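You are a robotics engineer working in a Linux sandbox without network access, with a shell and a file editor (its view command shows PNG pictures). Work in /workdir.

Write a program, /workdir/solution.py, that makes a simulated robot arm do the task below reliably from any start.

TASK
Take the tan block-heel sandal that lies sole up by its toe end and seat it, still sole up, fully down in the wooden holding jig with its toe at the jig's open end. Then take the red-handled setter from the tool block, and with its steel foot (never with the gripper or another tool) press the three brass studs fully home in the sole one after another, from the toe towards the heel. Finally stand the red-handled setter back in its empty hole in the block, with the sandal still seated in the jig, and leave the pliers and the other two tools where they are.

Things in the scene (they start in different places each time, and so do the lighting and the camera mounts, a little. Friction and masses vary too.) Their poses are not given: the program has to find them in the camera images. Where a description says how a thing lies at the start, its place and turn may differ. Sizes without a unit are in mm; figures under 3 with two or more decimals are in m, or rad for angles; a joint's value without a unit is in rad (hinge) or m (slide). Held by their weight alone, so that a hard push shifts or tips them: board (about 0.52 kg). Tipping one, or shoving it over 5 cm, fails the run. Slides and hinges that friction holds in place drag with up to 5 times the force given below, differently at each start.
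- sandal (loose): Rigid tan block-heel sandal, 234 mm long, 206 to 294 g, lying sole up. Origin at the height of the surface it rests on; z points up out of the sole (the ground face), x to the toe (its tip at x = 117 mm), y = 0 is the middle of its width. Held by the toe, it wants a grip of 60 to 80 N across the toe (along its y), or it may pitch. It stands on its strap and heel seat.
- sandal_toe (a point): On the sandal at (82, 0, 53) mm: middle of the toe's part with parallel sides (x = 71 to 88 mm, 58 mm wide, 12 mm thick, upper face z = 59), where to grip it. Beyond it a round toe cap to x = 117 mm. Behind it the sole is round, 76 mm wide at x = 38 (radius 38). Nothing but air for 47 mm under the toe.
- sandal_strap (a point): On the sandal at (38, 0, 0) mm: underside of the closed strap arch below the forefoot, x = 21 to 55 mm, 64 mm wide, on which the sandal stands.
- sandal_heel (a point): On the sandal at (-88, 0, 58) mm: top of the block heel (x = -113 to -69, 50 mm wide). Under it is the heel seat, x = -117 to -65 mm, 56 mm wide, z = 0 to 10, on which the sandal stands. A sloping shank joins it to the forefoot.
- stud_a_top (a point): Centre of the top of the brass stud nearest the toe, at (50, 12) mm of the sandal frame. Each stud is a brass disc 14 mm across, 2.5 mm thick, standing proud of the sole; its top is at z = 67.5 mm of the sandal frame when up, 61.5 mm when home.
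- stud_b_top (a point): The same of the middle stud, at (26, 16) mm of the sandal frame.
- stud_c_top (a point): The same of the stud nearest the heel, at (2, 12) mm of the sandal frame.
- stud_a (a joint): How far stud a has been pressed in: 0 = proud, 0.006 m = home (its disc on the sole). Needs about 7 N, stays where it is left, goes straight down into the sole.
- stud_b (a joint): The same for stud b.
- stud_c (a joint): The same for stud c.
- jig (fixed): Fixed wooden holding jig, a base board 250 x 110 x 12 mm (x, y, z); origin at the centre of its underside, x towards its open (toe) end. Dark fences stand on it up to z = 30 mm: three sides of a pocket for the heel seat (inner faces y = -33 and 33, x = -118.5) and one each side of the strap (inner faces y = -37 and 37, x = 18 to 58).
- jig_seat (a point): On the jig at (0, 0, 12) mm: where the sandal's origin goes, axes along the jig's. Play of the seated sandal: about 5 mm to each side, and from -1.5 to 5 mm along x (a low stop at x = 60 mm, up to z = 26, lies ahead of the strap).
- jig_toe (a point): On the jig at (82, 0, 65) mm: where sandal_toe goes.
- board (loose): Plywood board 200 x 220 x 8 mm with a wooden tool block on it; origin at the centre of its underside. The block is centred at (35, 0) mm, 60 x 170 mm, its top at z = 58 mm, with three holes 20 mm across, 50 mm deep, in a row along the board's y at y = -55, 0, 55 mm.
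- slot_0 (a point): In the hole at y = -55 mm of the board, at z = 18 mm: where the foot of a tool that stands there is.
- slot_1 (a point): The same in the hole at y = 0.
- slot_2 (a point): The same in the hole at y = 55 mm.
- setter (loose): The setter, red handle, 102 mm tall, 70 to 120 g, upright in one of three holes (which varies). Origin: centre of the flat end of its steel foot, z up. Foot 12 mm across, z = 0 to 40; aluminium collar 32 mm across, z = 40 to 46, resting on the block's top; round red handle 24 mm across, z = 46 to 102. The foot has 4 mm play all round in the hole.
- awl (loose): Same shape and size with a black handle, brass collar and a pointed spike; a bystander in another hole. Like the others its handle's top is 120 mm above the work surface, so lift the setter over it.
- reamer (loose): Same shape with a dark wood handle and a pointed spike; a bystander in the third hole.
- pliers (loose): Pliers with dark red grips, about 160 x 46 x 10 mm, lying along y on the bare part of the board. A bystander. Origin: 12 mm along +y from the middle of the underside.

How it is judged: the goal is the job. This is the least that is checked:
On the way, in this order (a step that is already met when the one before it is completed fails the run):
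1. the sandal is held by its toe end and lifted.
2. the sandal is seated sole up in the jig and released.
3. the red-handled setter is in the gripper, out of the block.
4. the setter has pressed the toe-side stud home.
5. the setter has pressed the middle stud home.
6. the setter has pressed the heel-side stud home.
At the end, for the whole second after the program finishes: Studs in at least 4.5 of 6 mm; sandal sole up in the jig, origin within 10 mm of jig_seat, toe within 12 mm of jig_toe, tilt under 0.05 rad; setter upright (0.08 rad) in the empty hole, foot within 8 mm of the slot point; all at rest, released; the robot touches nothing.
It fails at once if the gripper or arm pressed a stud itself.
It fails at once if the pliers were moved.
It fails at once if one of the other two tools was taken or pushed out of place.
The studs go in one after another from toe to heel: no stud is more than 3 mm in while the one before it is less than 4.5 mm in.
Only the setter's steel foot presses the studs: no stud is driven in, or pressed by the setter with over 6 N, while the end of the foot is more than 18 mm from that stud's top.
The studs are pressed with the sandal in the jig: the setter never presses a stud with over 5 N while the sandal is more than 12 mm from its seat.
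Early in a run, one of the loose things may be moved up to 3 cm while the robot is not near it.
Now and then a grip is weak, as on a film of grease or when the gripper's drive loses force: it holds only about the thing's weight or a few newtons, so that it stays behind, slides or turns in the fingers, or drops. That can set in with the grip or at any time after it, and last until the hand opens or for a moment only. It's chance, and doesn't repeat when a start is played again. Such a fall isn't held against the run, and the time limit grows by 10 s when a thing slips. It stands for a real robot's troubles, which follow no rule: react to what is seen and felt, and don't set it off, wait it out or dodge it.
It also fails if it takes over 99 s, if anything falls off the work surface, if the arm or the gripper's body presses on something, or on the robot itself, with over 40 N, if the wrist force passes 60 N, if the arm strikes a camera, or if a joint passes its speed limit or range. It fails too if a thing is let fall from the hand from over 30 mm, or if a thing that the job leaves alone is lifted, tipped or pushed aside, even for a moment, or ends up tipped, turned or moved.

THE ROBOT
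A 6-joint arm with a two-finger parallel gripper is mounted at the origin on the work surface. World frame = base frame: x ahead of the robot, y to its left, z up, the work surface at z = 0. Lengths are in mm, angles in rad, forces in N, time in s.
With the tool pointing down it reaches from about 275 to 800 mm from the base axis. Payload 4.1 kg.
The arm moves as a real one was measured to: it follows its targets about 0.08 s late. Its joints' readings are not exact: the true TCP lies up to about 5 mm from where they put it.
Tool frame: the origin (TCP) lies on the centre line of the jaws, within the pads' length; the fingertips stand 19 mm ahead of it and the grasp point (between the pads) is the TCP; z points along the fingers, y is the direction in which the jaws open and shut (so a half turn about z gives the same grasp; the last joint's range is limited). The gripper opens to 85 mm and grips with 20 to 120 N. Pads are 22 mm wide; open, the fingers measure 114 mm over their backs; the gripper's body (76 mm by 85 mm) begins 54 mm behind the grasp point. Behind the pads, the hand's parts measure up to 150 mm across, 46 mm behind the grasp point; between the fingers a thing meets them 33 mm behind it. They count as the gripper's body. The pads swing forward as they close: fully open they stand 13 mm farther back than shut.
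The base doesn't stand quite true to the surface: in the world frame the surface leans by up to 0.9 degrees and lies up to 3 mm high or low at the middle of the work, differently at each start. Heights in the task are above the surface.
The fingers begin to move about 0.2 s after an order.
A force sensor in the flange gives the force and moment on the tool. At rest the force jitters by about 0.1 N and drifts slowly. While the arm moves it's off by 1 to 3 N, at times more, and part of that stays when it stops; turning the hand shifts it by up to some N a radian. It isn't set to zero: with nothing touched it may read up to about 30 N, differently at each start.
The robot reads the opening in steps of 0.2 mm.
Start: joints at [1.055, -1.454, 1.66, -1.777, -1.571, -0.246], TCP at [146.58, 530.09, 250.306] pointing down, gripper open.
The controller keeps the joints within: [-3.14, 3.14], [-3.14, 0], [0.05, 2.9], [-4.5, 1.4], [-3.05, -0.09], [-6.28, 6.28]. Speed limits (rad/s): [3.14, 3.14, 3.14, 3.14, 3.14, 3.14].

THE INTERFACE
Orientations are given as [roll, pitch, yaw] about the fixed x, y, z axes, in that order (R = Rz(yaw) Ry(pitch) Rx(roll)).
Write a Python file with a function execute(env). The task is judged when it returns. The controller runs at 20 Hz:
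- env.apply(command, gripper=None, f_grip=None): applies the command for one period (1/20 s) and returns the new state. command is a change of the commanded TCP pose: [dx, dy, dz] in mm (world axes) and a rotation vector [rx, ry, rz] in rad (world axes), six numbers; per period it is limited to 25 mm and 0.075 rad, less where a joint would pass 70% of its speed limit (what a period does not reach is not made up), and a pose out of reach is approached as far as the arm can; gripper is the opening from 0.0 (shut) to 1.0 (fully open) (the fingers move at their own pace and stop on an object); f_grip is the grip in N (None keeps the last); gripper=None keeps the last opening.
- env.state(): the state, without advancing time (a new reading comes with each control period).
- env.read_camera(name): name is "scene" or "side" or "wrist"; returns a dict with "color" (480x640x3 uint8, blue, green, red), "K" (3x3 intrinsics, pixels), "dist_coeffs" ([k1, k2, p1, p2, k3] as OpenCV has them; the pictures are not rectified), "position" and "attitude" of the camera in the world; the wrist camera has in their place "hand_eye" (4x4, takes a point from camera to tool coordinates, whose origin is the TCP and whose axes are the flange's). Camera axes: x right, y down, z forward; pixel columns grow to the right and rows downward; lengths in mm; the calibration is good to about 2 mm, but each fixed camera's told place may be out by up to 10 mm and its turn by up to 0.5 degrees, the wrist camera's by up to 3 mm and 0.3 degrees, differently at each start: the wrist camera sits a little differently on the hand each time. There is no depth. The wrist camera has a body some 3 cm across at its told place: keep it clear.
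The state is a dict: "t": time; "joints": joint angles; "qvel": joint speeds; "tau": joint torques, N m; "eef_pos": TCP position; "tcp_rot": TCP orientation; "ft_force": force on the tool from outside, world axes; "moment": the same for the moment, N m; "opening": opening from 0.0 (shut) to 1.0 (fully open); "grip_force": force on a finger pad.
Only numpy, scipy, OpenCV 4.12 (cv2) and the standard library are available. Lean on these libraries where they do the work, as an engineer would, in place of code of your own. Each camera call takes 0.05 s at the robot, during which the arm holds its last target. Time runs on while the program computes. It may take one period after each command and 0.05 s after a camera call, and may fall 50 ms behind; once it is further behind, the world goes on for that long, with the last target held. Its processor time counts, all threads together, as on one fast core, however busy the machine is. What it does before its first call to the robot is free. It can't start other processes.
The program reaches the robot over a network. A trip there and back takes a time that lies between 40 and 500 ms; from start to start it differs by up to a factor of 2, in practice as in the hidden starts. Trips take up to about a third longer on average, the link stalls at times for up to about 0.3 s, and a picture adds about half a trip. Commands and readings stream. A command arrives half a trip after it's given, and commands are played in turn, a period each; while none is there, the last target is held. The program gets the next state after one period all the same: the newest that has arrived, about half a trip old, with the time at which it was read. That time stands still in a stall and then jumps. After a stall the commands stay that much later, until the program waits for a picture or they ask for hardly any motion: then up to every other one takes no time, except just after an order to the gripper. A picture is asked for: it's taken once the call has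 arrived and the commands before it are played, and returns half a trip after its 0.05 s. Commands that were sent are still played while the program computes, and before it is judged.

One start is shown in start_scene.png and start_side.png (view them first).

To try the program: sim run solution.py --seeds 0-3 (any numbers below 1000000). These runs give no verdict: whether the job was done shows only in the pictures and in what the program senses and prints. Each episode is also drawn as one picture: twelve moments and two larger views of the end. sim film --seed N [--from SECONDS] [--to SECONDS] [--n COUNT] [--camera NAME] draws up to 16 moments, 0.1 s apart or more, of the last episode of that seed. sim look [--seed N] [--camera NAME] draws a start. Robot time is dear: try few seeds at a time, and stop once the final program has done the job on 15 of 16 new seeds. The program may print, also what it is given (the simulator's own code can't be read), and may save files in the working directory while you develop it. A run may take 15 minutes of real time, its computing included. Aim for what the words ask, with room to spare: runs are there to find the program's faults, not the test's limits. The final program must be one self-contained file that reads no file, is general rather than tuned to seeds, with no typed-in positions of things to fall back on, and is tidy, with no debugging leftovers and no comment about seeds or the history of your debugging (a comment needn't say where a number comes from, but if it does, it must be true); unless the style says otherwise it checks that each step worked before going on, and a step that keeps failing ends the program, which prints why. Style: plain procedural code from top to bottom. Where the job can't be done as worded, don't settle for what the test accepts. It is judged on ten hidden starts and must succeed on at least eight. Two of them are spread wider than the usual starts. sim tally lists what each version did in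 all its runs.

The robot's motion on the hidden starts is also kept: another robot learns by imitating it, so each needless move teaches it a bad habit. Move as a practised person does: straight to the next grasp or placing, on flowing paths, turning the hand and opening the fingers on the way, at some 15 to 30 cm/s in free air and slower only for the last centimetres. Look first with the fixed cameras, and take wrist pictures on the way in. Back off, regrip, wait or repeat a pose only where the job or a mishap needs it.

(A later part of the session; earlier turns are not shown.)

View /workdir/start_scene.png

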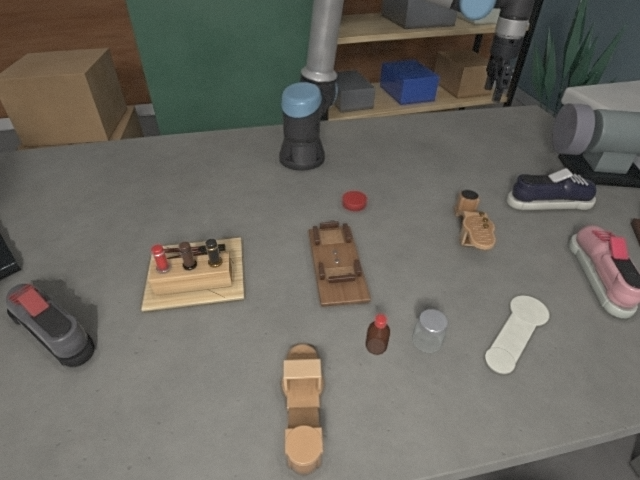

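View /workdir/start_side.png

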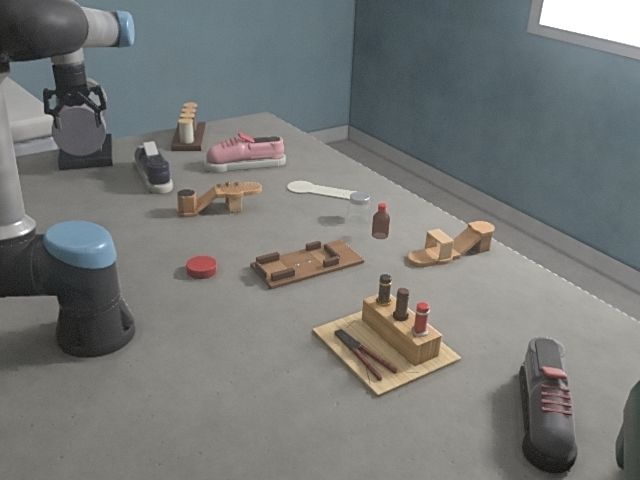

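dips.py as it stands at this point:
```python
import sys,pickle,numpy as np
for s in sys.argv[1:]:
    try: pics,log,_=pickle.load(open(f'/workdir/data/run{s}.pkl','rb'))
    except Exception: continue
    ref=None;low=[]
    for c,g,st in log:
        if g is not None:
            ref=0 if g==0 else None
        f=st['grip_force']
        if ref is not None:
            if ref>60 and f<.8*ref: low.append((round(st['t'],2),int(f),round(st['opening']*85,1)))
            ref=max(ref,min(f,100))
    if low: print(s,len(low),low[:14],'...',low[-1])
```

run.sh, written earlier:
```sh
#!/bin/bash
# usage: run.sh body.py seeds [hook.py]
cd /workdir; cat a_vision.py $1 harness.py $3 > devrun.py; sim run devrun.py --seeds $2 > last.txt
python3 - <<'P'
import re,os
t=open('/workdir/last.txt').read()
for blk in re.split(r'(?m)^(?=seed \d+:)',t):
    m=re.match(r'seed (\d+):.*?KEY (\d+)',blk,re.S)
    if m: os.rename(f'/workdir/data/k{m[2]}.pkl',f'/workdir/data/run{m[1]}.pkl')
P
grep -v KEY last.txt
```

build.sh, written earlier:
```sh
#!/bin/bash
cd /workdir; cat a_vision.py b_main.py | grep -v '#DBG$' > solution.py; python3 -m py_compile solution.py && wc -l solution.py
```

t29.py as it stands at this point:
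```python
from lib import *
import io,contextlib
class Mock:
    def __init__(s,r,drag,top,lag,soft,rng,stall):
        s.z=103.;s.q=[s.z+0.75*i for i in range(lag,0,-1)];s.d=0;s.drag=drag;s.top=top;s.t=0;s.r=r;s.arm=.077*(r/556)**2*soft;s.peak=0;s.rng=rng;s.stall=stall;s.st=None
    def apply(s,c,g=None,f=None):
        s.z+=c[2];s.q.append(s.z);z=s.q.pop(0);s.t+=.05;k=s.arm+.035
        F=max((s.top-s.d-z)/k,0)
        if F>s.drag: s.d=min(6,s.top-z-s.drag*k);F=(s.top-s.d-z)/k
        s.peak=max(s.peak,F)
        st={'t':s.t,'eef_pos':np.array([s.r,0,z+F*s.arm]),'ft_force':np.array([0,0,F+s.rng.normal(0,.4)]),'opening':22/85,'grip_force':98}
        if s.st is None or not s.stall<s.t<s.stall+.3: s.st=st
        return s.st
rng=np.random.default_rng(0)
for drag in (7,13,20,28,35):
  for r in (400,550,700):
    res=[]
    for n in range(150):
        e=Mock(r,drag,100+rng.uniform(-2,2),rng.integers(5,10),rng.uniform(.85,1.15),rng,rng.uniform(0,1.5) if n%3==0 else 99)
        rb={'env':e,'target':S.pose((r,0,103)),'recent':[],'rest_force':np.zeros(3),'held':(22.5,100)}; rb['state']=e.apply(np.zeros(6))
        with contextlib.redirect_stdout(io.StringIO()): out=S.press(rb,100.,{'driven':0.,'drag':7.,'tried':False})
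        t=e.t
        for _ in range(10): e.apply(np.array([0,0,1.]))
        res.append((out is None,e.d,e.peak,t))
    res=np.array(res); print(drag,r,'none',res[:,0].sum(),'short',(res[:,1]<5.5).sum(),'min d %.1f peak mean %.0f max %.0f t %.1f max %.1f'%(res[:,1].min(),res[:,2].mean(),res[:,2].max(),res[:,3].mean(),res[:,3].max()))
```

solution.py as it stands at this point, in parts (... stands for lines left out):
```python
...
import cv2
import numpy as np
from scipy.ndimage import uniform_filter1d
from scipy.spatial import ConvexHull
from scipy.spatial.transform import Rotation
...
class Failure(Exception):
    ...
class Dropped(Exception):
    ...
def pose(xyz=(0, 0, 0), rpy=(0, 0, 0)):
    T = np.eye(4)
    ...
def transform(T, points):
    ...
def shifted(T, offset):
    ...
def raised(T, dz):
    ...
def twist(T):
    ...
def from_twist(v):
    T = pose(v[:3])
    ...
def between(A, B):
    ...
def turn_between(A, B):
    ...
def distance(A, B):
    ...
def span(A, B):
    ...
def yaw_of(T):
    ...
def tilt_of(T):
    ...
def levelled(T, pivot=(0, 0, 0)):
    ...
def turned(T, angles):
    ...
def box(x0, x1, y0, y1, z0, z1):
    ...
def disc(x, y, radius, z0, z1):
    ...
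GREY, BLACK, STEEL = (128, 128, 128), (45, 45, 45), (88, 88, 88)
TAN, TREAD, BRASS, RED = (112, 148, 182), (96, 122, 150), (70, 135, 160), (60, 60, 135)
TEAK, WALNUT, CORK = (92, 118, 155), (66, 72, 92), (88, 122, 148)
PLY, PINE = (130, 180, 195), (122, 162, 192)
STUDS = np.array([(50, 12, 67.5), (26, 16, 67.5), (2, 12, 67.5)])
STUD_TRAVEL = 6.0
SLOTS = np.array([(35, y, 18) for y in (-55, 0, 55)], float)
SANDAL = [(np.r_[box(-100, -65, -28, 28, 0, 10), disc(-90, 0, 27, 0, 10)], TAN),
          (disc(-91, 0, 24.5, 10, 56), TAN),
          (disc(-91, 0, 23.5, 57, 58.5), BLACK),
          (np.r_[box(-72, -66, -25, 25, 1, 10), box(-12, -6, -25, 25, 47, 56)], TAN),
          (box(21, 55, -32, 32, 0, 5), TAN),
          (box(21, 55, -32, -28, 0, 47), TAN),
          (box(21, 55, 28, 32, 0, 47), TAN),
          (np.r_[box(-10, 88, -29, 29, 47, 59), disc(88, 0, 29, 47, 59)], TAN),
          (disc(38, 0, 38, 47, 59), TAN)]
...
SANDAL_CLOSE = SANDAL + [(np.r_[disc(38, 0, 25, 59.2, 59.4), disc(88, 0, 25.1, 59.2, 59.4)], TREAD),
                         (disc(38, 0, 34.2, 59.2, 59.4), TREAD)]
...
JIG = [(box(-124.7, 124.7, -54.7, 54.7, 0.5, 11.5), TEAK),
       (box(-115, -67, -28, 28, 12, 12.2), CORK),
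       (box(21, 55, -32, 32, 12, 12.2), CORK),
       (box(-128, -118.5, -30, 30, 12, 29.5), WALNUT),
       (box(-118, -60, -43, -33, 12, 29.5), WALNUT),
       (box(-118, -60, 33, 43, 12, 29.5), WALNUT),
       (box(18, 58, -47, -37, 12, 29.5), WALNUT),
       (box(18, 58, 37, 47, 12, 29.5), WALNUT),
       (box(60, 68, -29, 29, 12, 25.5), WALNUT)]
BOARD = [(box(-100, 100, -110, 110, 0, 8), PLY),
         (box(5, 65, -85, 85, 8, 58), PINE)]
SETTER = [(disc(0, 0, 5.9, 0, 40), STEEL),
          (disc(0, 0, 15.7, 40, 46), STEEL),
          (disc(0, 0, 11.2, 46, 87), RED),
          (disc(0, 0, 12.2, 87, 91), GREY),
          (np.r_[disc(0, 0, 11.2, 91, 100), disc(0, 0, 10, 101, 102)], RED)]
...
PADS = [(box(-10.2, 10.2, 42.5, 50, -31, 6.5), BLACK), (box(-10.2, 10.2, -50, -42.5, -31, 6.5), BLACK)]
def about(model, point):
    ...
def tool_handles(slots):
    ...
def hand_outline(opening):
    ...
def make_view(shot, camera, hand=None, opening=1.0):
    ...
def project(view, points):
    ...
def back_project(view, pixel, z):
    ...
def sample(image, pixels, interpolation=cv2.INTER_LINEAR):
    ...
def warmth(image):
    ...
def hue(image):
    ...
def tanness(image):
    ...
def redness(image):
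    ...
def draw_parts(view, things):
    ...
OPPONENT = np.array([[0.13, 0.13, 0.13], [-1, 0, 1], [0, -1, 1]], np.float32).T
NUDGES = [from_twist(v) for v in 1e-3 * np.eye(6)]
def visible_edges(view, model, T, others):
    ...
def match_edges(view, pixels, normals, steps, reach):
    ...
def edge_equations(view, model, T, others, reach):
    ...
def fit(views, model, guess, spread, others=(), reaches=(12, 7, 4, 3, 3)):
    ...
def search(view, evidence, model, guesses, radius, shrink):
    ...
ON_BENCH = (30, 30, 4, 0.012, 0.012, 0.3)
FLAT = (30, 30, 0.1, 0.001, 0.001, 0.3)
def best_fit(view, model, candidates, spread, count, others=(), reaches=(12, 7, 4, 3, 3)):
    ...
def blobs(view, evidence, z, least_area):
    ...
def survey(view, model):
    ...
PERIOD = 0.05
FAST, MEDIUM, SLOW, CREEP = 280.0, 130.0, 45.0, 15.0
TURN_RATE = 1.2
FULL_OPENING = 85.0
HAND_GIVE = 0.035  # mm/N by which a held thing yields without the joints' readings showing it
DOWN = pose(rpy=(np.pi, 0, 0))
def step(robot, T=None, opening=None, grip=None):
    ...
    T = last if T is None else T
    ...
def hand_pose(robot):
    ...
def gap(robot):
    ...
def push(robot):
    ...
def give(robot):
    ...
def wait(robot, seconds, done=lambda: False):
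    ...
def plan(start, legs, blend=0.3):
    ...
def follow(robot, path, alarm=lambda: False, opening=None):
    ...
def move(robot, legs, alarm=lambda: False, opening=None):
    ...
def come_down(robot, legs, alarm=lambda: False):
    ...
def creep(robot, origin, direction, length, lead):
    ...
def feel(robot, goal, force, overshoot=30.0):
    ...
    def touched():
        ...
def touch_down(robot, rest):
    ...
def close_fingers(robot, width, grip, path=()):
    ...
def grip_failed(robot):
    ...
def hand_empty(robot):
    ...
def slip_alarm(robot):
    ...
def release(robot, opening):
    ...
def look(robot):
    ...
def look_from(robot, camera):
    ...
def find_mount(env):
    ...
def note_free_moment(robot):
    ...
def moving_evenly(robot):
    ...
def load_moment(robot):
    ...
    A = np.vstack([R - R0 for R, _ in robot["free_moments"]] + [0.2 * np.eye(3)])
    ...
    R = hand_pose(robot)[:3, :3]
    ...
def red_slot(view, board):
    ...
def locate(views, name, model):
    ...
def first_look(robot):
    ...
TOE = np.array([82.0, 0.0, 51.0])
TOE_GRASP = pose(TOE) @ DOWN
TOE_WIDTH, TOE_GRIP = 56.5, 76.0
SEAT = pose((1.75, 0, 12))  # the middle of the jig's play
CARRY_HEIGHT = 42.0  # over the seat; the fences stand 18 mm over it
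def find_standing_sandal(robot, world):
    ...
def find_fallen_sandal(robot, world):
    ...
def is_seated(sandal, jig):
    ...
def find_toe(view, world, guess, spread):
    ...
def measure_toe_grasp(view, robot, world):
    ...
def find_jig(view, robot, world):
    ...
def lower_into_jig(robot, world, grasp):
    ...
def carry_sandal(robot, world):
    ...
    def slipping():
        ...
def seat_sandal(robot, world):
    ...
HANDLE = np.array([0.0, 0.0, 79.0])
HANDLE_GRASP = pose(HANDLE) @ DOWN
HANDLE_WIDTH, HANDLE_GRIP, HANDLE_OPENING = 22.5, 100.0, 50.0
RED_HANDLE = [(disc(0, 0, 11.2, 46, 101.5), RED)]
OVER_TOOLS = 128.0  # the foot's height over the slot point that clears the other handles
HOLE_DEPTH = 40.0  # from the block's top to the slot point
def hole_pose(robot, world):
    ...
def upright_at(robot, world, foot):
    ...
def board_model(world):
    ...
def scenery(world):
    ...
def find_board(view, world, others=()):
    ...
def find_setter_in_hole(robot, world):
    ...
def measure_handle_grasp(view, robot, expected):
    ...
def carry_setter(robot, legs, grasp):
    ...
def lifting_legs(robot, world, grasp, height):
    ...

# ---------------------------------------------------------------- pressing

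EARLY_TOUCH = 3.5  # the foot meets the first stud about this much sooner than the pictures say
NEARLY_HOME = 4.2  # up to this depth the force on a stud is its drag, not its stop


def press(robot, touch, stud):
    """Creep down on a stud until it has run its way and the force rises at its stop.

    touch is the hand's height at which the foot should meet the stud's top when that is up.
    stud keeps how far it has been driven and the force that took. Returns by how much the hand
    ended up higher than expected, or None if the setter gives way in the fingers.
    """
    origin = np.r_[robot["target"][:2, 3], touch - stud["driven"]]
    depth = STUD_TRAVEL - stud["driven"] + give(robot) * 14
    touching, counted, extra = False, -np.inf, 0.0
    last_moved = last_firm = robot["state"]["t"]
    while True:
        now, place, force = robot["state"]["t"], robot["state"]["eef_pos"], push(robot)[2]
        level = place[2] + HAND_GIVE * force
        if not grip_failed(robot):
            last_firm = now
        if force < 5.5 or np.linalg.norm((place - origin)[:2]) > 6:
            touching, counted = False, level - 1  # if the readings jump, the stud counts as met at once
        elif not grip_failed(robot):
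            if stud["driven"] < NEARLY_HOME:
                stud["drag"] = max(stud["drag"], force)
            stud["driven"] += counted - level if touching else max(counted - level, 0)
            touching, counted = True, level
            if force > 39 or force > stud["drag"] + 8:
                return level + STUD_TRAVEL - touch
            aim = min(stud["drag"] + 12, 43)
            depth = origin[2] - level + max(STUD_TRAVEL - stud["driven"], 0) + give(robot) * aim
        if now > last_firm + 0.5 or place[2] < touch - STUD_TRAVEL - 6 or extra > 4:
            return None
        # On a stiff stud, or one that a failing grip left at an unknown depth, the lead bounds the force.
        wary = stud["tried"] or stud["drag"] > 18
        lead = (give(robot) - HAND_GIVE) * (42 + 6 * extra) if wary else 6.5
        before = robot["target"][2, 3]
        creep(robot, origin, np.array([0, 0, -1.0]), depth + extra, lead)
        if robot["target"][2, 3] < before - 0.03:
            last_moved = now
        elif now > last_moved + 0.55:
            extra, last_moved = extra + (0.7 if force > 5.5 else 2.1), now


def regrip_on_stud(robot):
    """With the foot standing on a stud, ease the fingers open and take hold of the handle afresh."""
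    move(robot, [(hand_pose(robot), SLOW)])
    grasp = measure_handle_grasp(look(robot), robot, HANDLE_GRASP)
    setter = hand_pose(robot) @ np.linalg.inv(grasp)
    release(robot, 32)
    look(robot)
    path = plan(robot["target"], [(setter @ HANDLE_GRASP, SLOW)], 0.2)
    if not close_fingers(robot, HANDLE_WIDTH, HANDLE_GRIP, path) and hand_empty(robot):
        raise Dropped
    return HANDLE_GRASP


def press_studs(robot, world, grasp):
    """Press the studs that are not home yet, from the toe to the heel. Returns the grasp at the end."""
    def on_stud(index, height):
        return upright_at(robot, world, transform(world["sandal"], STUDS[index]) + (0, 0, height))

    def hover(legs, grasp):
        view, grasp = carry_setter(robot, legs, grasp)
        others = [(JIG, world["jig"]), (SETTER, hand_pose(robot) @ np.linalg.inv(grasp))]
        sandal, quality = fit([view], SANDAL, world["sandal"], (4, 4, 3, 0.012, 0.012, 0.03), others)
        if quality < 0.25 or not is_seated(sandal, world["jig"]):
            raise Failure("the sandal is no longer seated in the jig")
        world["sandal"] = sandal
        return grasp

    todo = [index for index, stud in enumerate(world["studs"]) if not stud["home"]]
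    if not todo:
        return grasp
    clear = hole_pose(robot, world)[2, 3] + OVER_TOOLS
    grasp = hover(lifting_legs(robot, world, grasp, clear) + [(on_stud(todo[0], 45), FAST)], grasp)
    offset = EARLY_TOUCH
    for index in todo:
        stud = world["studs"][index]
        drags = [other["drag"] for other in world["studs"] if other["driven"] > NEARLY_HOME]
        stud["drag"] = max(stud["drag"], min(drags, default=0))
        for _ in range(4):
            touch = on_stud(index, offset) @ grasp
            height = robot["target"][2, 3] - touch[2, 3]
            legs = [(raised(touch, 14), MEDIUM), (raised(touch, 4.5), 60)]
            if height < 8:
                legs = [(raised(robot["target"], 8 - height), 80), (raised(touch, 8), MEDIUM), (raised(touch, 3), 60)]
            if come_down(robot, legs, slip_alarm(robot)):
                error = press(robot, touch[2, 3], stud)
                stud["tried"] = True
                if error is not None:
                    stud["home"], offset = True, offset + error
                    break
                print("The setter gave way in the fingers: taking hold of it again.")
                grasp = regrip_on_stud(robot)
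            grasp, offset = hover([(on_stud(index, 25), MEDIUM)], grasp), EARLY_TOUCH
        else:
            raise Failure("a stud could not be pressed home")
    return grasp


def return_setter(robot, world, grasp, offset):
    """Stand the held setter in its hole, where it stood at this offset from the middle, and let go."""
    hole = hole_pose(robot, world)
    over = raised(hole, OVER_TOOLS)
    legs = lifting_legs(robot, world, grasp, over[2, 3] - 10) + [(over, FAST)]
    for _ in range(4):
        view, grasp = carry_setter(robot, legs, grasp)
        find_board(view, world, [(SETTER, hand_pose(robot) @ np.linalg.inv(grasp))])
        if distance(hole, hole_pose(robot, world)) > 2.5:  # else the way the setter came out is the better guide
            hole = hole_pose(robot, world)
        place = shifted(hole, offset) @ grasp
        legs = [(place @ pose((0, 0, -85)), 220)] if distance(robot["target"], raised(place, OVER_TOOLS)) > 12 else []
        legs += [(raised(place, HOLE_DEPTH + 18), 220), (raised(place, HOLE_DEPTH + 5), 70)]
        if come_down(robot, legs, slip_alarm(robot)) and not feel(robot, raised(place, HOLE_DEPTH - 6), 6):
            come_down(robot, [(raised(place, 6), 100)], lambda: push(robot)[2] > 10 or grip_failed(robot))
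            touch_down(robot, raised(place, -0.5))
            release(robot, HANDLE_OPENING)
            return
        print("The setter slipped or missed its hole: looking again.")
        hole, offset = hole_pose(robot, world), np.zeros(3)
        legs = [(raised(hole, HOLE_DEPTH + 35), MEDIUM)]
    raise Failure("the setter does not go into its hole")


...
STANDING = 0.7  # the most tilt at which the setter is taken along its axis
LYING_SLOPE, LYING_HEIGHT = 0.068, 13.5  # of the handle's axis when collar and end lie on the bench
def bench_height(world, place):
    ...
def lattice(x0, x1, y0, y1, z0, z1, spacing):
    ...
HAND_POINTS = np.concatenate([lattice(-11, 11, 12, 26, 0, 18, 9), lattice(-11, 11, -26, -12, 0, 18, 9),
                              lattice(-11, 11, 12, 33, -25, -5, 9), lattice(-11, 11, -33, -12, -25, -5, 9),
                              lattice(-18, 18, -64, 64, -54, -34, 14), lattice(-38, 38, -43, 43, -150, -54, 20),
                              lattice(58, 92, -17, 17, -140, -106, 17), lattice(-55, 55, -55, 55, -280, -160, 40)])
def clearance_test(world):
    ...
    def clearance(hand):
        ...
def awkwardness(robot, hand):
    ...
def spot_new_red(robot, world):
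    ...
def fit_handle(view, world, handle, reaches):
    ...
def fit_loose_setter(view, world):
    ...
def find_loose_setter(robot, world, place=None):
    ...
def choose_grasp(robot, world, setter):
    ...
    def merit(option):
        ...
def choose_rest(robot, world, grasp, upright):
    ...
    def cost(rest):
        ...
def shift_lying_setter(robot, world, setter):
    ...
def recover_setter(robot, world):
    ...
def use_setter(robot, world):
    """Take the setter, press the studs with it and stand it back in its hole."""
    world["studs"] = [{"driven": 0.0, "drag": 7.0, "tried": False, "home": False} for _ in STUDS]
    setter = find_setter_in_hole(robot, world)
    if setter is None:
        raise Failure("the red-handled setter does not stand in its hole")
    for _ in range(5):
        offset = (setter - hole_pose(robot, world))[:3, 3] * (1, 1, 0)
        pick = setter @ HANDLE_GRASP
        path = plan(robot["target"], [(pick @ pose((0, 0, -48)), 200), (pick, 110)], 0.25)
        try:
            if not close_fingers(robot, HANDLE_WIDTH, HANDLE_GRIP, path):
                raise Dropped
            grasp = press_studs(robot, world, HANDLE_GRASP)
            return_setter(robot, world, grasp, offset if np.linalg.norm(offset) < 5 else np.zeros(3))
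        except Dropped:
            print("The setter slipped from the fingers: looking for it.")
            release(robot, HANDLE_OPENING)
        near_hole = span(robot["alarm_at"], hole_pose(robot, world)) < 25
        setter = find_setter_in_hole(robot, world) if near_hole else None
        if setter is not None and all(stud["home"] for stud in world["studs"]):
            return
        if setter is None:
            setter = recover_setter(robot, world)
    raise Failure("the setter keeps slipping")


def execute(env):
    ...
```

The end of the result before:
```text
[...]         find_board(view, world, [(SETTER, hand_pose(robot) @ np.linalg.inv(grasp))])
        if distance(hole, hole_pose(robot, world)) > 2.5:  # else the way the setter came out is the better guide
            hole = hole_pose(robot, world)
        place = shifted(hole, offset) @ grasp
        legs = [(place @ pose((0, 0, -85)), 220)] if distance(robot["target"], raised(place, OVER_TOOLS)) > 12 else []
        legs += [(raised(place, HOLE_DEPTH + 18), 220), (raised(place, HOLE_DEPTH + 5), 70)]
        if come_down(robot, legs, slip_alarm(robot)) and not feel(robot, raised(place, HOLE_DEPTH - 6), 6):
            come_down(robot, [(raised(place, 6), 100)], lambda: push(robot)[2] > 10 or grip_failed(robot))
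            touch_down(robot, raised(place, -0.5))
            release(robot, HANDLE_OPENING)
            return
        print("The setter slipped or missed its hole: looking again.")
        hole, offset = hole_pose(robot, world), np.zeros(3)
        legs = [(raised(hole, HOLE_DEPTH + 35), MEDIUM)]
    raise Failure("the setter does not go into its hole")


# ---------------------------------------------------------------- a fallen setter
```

```bash
cd /workdir; python3 - <<'E'
s=open('b_main.py').read()
def rep(a,b):
    global s
    assert s.count(a)==1,(s.count(a),a); s=s.replace(a,b)
a=s.index('def press(robot'); b=s.index('def regrip_on_stud')
s=s[:a]+'''def press(robot, touch, drag, tried):
    """Creep down on a stud until it has run its way and the force rises at its stop.

    touch is the hand's height at which the foot should meet the stud's top when that is up, and
    drag the force that studs have taken so far. Returns how far the stud was driven, the force
    that took, and how much higher than expected it stopped; or None if the setter gives way.
    """
    origin = np.r_[robot["target"][:2, 3], touch]
    depth = STUD_TRAVEL + give(robot) * 14
    touching, counted, driven, extra = False, -np.inf, 0.0, 0.0
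    last_moved = last_firm = robot["state"]["t"]
    while True:
        now, place, force = robot["state"]["t"], robot["state"]["eef_pos"], push(robot)[2]
        level = place[2] + HAND_GIVE * force
        if not grip_failed(robot):
            last_firm = now
        if force < 5.5 or np.linalg.norm((place - origin)[:2]) > 6:
            touching, counted = False, level - 1  # if the readings jump, the stud counts as met at once
        elif not grip_failed(robot):
            if driven < NEARLY_HOME:
                drag = max(drag, force)
            driven += counted - level if touching else max(counted - level, 0)
            touching, counted = True, level
            if force > min(drag + 8, 39):
                print("  pressed driven %.2f drag %.1f f %.1f foot %.1f" % (driven, drag, force, level - touch)) #DBG
                return driven, drag, level + STUD_TRAVEL - touch
            depth = touch - level + max(STUD_TRAVEL - driven, 0) + give(robot) * min(drag + 12, 43)
        if now > last_firm + 0.5 or place[2] < touch - STUD_TRAVEL - 6 or extra > 4:
            print("  gave way", driven, force, place[2] - touch) #DBG
            return None
        # On a stiff stud, or one that was tried before and is at an unknown depth, the lead bounds the force.
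        lead = (give(robot) - HAND_GIVE) * (42 + 6 * extra) if tried or drag > 18 else 6.5
        before = robot["target"][2, 3]
        creep(robot, origin, np.array([0, 0, -1.0]), depth + extra, lead)
        if robot["target"][2, 3] < before - 0.03:
            last_moved = now
        elif now > last_moved + 0.55:
            extra, last_moved = extra + (0.7 if force > 5.5 else 2.1), now


'''+s[b:]
a=s.index('    todo = [index for'); b=s.index('def return_setter')
s=s[:a]+'''    todo = world["studs_to_press"]
    if not todo:
        return grasp
    clear = hole_pose(robot, world)[2, 3] + OVER_TOOLS
    grasp = hover(lifting_legs(robot, world, grasp, clear) + [(on_stud(todo[0], 45), FAST)], grasp)
    offset, usual_drag = EARLY_TOUCH, 9.0
    while todo:
        index = todo[0]
        tries = world["tries"][index]
        if tries == 5:
            raise Failure("a stud could not be pressed home")
        world["tries"][index] += 1
        touch = on_stud(index, offset) @ grasp
        height = robot["target"][2, 3] - touch[2, 3]
        legs = [(raised(touch, 14), MEDIUM), (raised(touch, 4.5), 60)]
        if height < 8:
            legs = [(raised(robot["target"], 8 - height), 80), (raised(touch, 8), MEDIUM), (raised(touch, 3), 60)]
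        if come_down(robot, legs, slip_alarm(robot)):
            result = press(robot, touch[2, 3], usual_drag, tries > 0)
            if result is None:
                print("The setter gave way in the fingers: taking hold of it again.")
                grasp = regrip_on_stud(robot)
            else:
                driven, drag, error = result
                if driven > NEARLY_HOME or abs(error) < 4:
                    todo.pop(0)
                    offset, usual_drag = offset + error, drag if tries == 0 else usual_drag
                    continue
        grasp, offset = hover([(on_stud(index, 25), MEDIUM)], grasp), EARLY_TOUCH
    return grasp


'''+s[b:]
rep('''    world["studs"] = [{"driven": 0.0, "drag": 7.0, "tried": False, "home": False} for _ in STUDS]
''','''    world["studs_to_press"], world["tries"] = [0, 1, 2], [0, 0, 0]
''')
rep('''all(stud["home"] for stud in world["studs"])''','''not world["studs_to_press"]''')
open('b_main.py','w').write(s)
E
sed -i "s/{'driven':0.,'drag':7.,'tried':False})/9.,n%5==1)/" t29.py; python3 t29.py; ./build.sh; awk 'length>118' solution.py
source mk.sh; mkw 100 "d>150 and st['t']>17.2 and st['ft_force'][2]-s.pics[-1][2]['ft_force'][2]>6" 999 25/85 None; ./run.sh b_main.py 25 hook.py | cut -c1-150
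```

```text
7 400 none 0.0 short 0 min d 6.0 peak mean 25 max 37 t 1.5 max 3.3
7 550 none 0.0 short 0 min d 6.0 peak mean 23 max 33 t 1.3 max 2.4
7 700 none 0.0 short 0 min d 6.0 peak mean 23 max 42 t 1.3 max 2.4
13 400 none 0.0 short 0 min d 6.0 peak mean 26 max 38 t 1.5 max 3.8
13 550 none 0.0 short 0 min d 6.0 peak mean 26 max 44 t 1.5 max 3.0
13 700 none 0.0 short 0 min d 6.0 peak mean 26 max 37 t 1.4 max 2.1
20 400 none 0.0 short 0 min d 6.0 peak mean 33 max 38 t 2.3 max 5.7
20 550 none 0.0 short 0 min d 6.0 peak mean 33 max 41 t 1.9 max 3.5
20 700 none 0.0 short 0 min d 6.0 peak mean 33 max 42 t 1.8 max 2.3
28 400 none 0.0 short 0 min d 6.0 peak mean 39 max 43 t 3.5 max 8.8
28 550 none 0.0 short 0 min d 6.0 peak mean 40 max 44 t 2.9 max 6.3
28 700 none 0.0 short 0 min d 6.0 peak mean 41 max 46 t 2.4 max 4.3
35 400 none 0.0 short 0 min d 6.0 peak mean 41 max 44 t 6.8 max 45.0
35 550 none 0.0 short 0 min d 6.0 peak mean 41 max 46 t 5.3 max 23.4
35 700 none 0.0 short 0 min d 6.0 peak mean 42 max 46 t 4.6 max 13.8
1255 solution.py
seed 25: ran (55.74 s, 1.27 s of it while the program computed)
  peaks (forces smoothed over 0.04 s; joint_speed as a share of its limit): {'wrist_N': 45.84, 'joint_speed': 0.47}
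  printed:
      survey sandal 0.82 True
      survey jig 0.7 True
      survey tool board 0.55 True
      mount [-2.43 -0.44 -1.67] 1.0
      sandal 0.90591633 0.5943177342414856 [-8.677  5.309 -2.33   0.002 -0.004  0.023]
      jig 0.98550725 [-0.573  4.806 -2.688  0.     0.     0.027]
      toe 0.58098507 [-1.399 -0.585 -2.81  -0.001  0.024  0.011] 0.281
      seat push 4.5 dz 0.2
      released 0.49973682 [-0.146 -1.162  1.998  0.002  0.011  0.014]
      board 0.71899796 [ 4.717 -3.652  2.676  0.001 -0.004  0.011]
      standing 0.6793847 1.0 [-1.935  1.416  0.469 -0.    -0.001  0.   ]
      held [0.73 0.73 0.48 0.27 0.22 0.34] [-0.553  0.024 -0.078 -0.     0.009  0.   ] [-1.2  0.  -0.1]
      seated 0.7414643 [ 1.728  1.112 -1.048  0.006 -0.003  0.001]
    HOOK at [552.  92. 153.] 17.2083
      gave way 4.448313310994138 2.2683505313086934 -9.294815276302302
    The setter gave way in the fingers: taking hold of it again.
      held [0.67 0.67 0.46 0.32 0.5  0.17] [-0.484  0.525  2.784  0.     0.009  0.   ] [-1.2  0.5  2.8]
      held [0.79 0.38 0.79 0.31 0.18 0.77] [-0.107  0.006  2.537  0.     0.001  0.   ] [-0.2  0.   2.5]
      seated 0.73919684 [ 1.29   0.699 -0.279  0.011 -0.007  0.001]
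      gave way 0.0 0.13557052473472975 -9.754429775793795
    The setter gave way in the fingers: taking hold of it again.
      held [0.73 0.55 0.73 0.33 0.23 0.73] [-0.248  0.052  2.469 -0.     0.007  0.   ] [-0.8  0.   2.5]
      held [0.78 0.4  0.81 0.31 0.78 0.15] [-0.4   -0.011  2.093 -0.    -0.     0.   ] [-0.4 -0.   2.1]
      seated 0.7585459 [ 1.347  0.74  -0.228  0.014 -0.01  -0.   ]
      gave way 0.0 1.617191280323281 -9.689215911656476
    The setter gave way in the fingers: taking hold of it again.
      held [0.72 0.56 0.74 0.32 0.72 0.23] [-0.56   0.049  1.942 -0.     0.004 -0.   ] [-0.9  0.   1.9]
      held [0.84 0.4  0.84 0.31 0.82 0.19] [-0.296 -0.03   1.886 -0.001  0.001 -0.   ] [-0.4 -0.1  1.9]
      seated 0.7344857 [ 1.386  0.868 -0.097  0.017 -0.011 -0.001]
      gave way 0.0 1.5402289222094956 -9.61840883955071
    The setter gave way in the fingers: taking hold of it again.
      held [0.69 0.56 0.69 0.31 0.69 0.25] [-0.507  0.071  1.686  0.     0.007 -0.   ] [-1.1  0.1  1.7]
      held [0.82 0.82 0.41 0.32 0.83 0.18] [-0.288 -0.038  1.426 -0.001  0.003  0.   ] [-0.5 -0.1  1.4]
      seated 0.7464804 [ 1.413  0.902 -0.081  0.018 -0.012 -0.001]
      pressed driven 0.45 drag 40.7 f 40.7 foot -9.6
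      pressed driven 5.85 drag 12.3 f 24.5 foot -5.6
      pressed driven 5.91 drag 12.4 f 24.7 foot -5.5
      held [0.86 0.92 0.86 0.29 0.87 0.23] [-0.187  0.031  1.474 -0.    -0.002  0.   ] [-0.   0.   1.5]
      board 0.8245869 [ 0.722 -0.343  0.417  0.    -0.003  0.005]
      place-pick [ 0.059  0.041  0.476  0.    -0.001  0.   ]
      board 0.7217919 [-0.666  0.941  0.582  0.001 -0.001 -0.001]
      standing 0.6970612 1.0 [-1.105  2.818  0.282 -0.002 -0.     0.   ]
    Done: the sandal is seated, its studs are home and the setter is back in its hole.
seed 25 drawn, picture: /workdir/pics/film_83_25.png
1 run
```

```bash
cd /workdir; python3 - <<'E'
s=open('b_main.py').read()
def rep(a,b):
    global s
    assert s.count(a)==1,(s.count(a),a); s=s.replace(a,b)
rep("place[2] < touch - STUD_TRAVEL - 6 or extra > 4:","place[2] < touch - STUD_TRAVEL - 8 or extra > 7:")
rep('''        before = robot["target"][2, 3]
''','')
rep('''        if robot["target"][2, 3] < before - 0.03:
            last_moved = now
''','''        if robot["target"][2, 3] < mark - 0.4:
            mark, last_moved = robot["target"][2, 3], now
''')
rep('''    last_moved = last_firm = robot["state"]["t"]
''','''    mark = robot["target"][2, 3]
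    last_moved = last_firm = robot["state"]["t"]
''')
rep("(42 + 6 * extra) if tried","(42 + min(5 * extra, 5)) if tried")
rep("driven > NEARLY_HOME or abs(error) < 4:","driven > NEARLY_HOME or (tries > 0 and error < 4):")
open('b_main.py','w').write(s)
E
python3 t29.py;  ./build.sh; ./run.sh b_main.py 25 hook.py | cut -c1-150 | grep -v "survey\|held\|board"
```

```text
7 400 none 0.0 short 0 min d 6.0 peak mean 25 max 37 t 1.5 max 3.3
7 550 none 0.0 short 0 min d 6.0 peak mean 23 max 33 t 1.3 max 2.4
7 700 none 0.0 short 0 min d 6.0 peak mean 23 max 42 t 1.3 max 2.4
13 400 none 0.0 short 0 min d 6.0 peak mean 27 max 41 t 1.6 max 4.5
13 550 none 0.0 short 0 min d 6.0 peak mean 26 max 37 t 1.5 max 3.0
13 700 none 0.0 short 0 min d 6.0 peak mean 26 max 44 t 1.4 max 2.2
20 400 none 0.0 short 0 min d 6.0 peak mean 33 max 38 t 2.3 max 5.4
20 550 none 0.0 short 0 min d 6.0 peak mean 33 max 39 t 1.9 max 3.3
20 700 none 0.0 short 0 min d 6.0 peak mean 33 max 40 t 1.8 max 2.5
28 400 none 0.0 short 0 min d 6.0 peak mean 39 max 42 t 3.5 max 8.7
28 550 none 0.0 short 0 min d 6.0 peak mean 40 max 44 t 2.7 max 5.3
28 700 none 0.0 short 0 min d 6.0 peak mean 41 max 46 t 2.5 max 4.0
35 400 none 2.0 short 2 min d 4.2 peak mean 42 max 46 t 4.4 max 10.5
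35 550 none 0.0 short 0 min d 6.0 peak mean 42 max 46 t 4.0 max 8.2
35 700 none 0.0 short 0 min d 6.0 peak mean 42 max 47 t 3.9 max 8.8
1255 solution.py
seed 25: ran (40.54 s, 1.13 s of it while the program computed)
  peaks (forces smoothed over 0.04 s; joint_speed as a share of its limit): {'wrist_N': 38.65, 'joint_speed': 0.47}
  printed:
      mount [-2.43 -0.45 -1.68] 1.0
      sandal 0.9104742 0.5943143367767334 [-8.67   5.312 -2.359  0.002 -0.004  0.023]
      jig 1.0 [-0.585  4.856 -2.71   0.     0.     0.026]
      toe 0.57623994 [-1.334 -0.447 -2.751 -0.002  0.023  0.01 ] 0.271
      seat push 4.2 dz 0.2
      released 0.5132187 [-0.899 -1.127  2.43   0.002  0.02   0.015]
      standing 0.6839424 1.0 [-1.964  1.424  0.474 -0.001 -0.001  0.   ]
      seated 0.7377381 [ 1.74   1.182 -1.014  0.007 -0.003  0.002]
    HOOK at [552.  92. 153.] 17.3417
      gave way 4.968934318574071 2.0658925055699044 -9.29993613245449
    The setter gave way in the fingers: taking hold of it again.
      seated 0.7345621 [ 1.259  0.698 -0.282  0.012 -0.007  0.001]
      gave way 0.0 1.520243431258577 -1.1189253929342158
    The setter gave way in the fingers: taking hold of it again.
      seated 0.7440331 [ 1.379  0.745 -0.255  0.014 -0.009  0.   ]
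      pressed driven 0.24 drag 39.1 f 39.1 foot -7.3
      pressed driven 5.84 drag 12.6 f 25.4 foot -5.6
      pressed driven 5.88 drag 12.7 f 22.0 foot -5.6
      place-pick [-0.12   0.028 -5.583  0.002  0.003  0.   ]
      standing 0.691844 1.0 [-1.124  2.928  0.289 -0.002 -0.     0.   ]
    Done: the sandal is seated, its studs are home and the setter is back in its hole.
seed 25 drawn, picture: /workdir/pics/film_84_25.png
1 run
```

```bash
cd /workdir; python3 dips.py 25; python3 show.py t 25 20.5 25 2
```

```text
25 30 [(21.79, 35, 23.0), (21.84, 35, 23.0), (21.88, 35, 23.0), (21.93, 35, 23.0), (21.98, 35, 23.0), (22.04, 35, 23.0), (22.09, 35, 23.0), (22.14, 35, 23.0), (22.19, 35, 23.0), (22.23, 35, 23.0), (22.29, 35, 23.0), (22.34, 35, 23.0), (22.39, 35, 23.0), (22.43, 35, 23.0)] ... (23.23, 35, 23.0)
20.50 cz 149.20 [552.22  91.81 149.19] [ 1.72 -6.52  1.34] [0.16 0.06 0.09] o 32.1 g 0 
20.62 cz 149.20 [552.36  91.79 149.45] [ 0.94 -6.55  4.09] [0.18 0.18 0.09] o 21.9 g 98 
20.71 cz 149.73 [552.35  91.82 149.44] [ 1.12 -6.47  4.16] [0.18 0.14 0.09] o 21.9 g 98 
20.82 cz 153.13 [552.34  91.81 149.43] [ 1.14 -6.47  4.29] [0.18 0.13 0.09] o 21.9 g 98 
20.92 cz 160.54 [552.29  91.81 149.51] [ 1.36 -6.88  1.44] [ 0.17 -0.03  0.09] o 21.9 g 98 
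21.02 cz 169.82 [552.08  91.81 150.79] [ 1.77 -6.36  0.17] [0.15 0.06 0.09] o 21.9 g 98 
21.12 cz 176.75 [552.06  91.81 155.77] [ 0.63 -6.34 -0.95] [0.15 0.04 0.09] o 21.9 g 98 
21.20 cz 179.65 [552.11  91.81 162.57] [ 0.44 -6.28 -0.76] [0.16 0.04 0.09] o 21.9 g 98 
21.32 cz 180.01 [552.24  91.82 172.62] [ 1.61 -6.73 -0.72] [0.16 0.04 0.09] o 21.9 g 98 
21.84 cz 178.58 [552.16  91.80 179.90] [ 1.86 -6.58 -1.24] [0.17 0.04 0.09] o 23.0 g 35 
21.93 cz 173.68 [552.17  91.80 179.90] [ 1.89 -6.72 -1.28] [0.16 0.05 0.09] o 23.0 g 35 
22.04 cz 167.44 [552.17  91.71 179.51] [ 1.89 -6.73 -1.02] [0.17 0.03 0.10] o 23.0 g 35 
22.14 cz 163.65 [551.95  91.48 176.65] [ 1.71 -6.01 -0.11] [0.17 0.06 0.09] o 23.0 g 35 
22.23 cz 161.80 [551.68  91.14 171.55] [ 1.74 -6.18 -0.57] [0.14 0.05 0.07] o 23.0 g 35 
22.34 cz 160.30 [551.43  90.97 165.75] [ 1.35 -6.36 -0.89] [0.16 0.06 0.09] o 23.0 g 35 
22.43 cz 158.80 [551.42  90.95 162.91] [ 1.48 -6.14 -0.61] [0.16 0.05 0.09] o 23.0 g 35 
22.53 cz 157.30 [551.44  90.94 161.23] [ 1.78 -6.07  0.36] [0.15 0.07 0.09] o 23.0 g 35 
22.63 cz 156.22 [551.47  90.94 159.85] [ 1.37 -6.78  0.62] [0.16 0.05 0.10] o 23.0 g 35 
22.73 cz 155.73 [551.47  90.94 158.35] [ 1.98 -6.72  0.45] [0.16 0.06 0.09] o 23.0 g 35 
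22.84 cz 156.00 [551.45  90.95 156.77] [ 1.71 -6.08  0.02] [0.15 0.06 0.09] o 23.0 g 35 
22.93 cz 156.76 [551.44  90.94 156.15] [ 1.85 -6.29 -0.02] [0.15 0.06 0.08] o 23.0 g 35 
23.03 cz 157.61 [551.45  90.94 155.74] [ 1.75 -5.89 -0.47] [0.14 0.05 0.08] o 23.0 g 35 
23.14 cz 158.25 [551.42  90.95 156.11] [ 1.94 -6.03 -0.84] [0.15 0.06 0.09] o 23.0 g 35 
23.23 cz 158.37 [551.44  90.93 156.84] [ 1.49 -6.79 -0.74] [0.16 0.05 0.09] o 23.0 g 35 
23.73 cz 158.37 [551.41  90.95 158.27] [ 1.84 -6.19  0.32] [0.15 0.06 0.09] o 23.0 g 35 
23.83 cz 158.37 [551.41  90.95 158.25] [ 1.78 -6.27  0.29] [0.16 0.06 0.09] o 23.0 g 35 
23.93 cz 158.37 [551.43  90.94 158.28] [ 1.48 -6.13  0.22] [0.15 0.06 0.08] o 23.0 g 35 
24.02 cz 158.37 [551.42  90.94 158.27] [ 1.56 -6.17  0.28] [0.15 0.08 0.09] o 23.6 g 13 
24.45 cz 158.36 [551.47  90.93 158.35] [ 1.84 -6.43  1.08] [0.17 0.05 0.08] o 32.1 g 0 
24.56 cz 158.33 [551.48  90.95 158.38] [ 1.77 -6.31  1.19] [0.16 0.06 0.09] o 32.1 g 0 
24.65 cz 158.30 [551.48  90.93 158.36] [ 1.74 -6.50  1.13] [0.17 0.06 0.09] o 32.1 g 0 0.0
24.75 cz 158.30 [551.47  90.93 158.34] [ 1.70 -6.36  1.01] [0.16 0.06 0.09] o 32.1 g 0 
24.86 cz 158.30 [551.44  90.95 158.30] [ 1.75 -6.24  0.92] [0.16 0.05 0.09] o 32.1 g 0 
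24.95 cz 158.30 [551.43  90.94 158.29] [ 1.86 -6.20  0.86] [0.16 0.05 0.09] o 32.1 g 0
```

```bash
cd /workdir; python3 - <<'E'
s=open('b_main.py').read()
def rep(a,b):
    global s
    assert s.count(a)==1,(s.count(a),a); s=s.replace(a,b)
rep('''        if now > last_firm + 0.5 or place[2]''','''        resting = force > 3 or place[2] < touch - STUD_TRAVEL
        if (resting and now > last_firm + 0.5) or place[2]''')
open('b_main.py','w').write(s)
E
./build.sh; awk 'length>118' solution.py; sim run solution.py --seeds 100-103
```

```text
1256 solution.py
seed 100: ran (27.13 s, 0.59 s of it while the program computed)
  peaks (forces smoothed over 0.04 s; joint_speed as a share of its limit): {'wrist_N': 27.19, 'joint_speed': 0.52}
  printed:
    Done: the sandal is seated, its studs are home and the setter is back in its hole.
seed 101: ran (28.5 s, 0.65 s of it while the program computed)
  peaks (forces smoothed over 0.04 s; joint_speed as a share of its limit): {'wrist_N': 24.81, 'joint_speed': 0.23}
  printed:
    Done: the sandal is seated, its studs are home and the setter is back in its hole.
seed 102: ran (34.5 s, 0.85 s of it while the program computed)
  peaks (forces smoothed over 0.04 s; joint_speed as a share of its limit): {'wrist_N': 33.87, 'joint_speed': 0.53}
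  printed:
    The setter gave way in the fingers: taking hold of it again.
    Done: the sandal is seated, its studs are home and the setter is back in its hole.
seed 103: ran (29.16 s, 0.83 s of it while the program computed)
  peaks (forces smoothed over 0.04 s; joint_speed as a share of its limit): {'wrist_N': 26.54, 'joint_speed': 0.27}
  printed:
    Done: the sandal is seated, its studs are home and the setter is back in its hole.
seed 100 drawn, picture: /workdir/pics/film_88_100.png
seed 101 drawn, picture: /workdir/pics/film_88_101.png
seed 102 drawn, picture: /workdir/pics/film_88_102.png
seed 103 drawn, picture: /workdir/pics/film_88_103.png
4 run
```

View /workdir/pics/film_88_102.png

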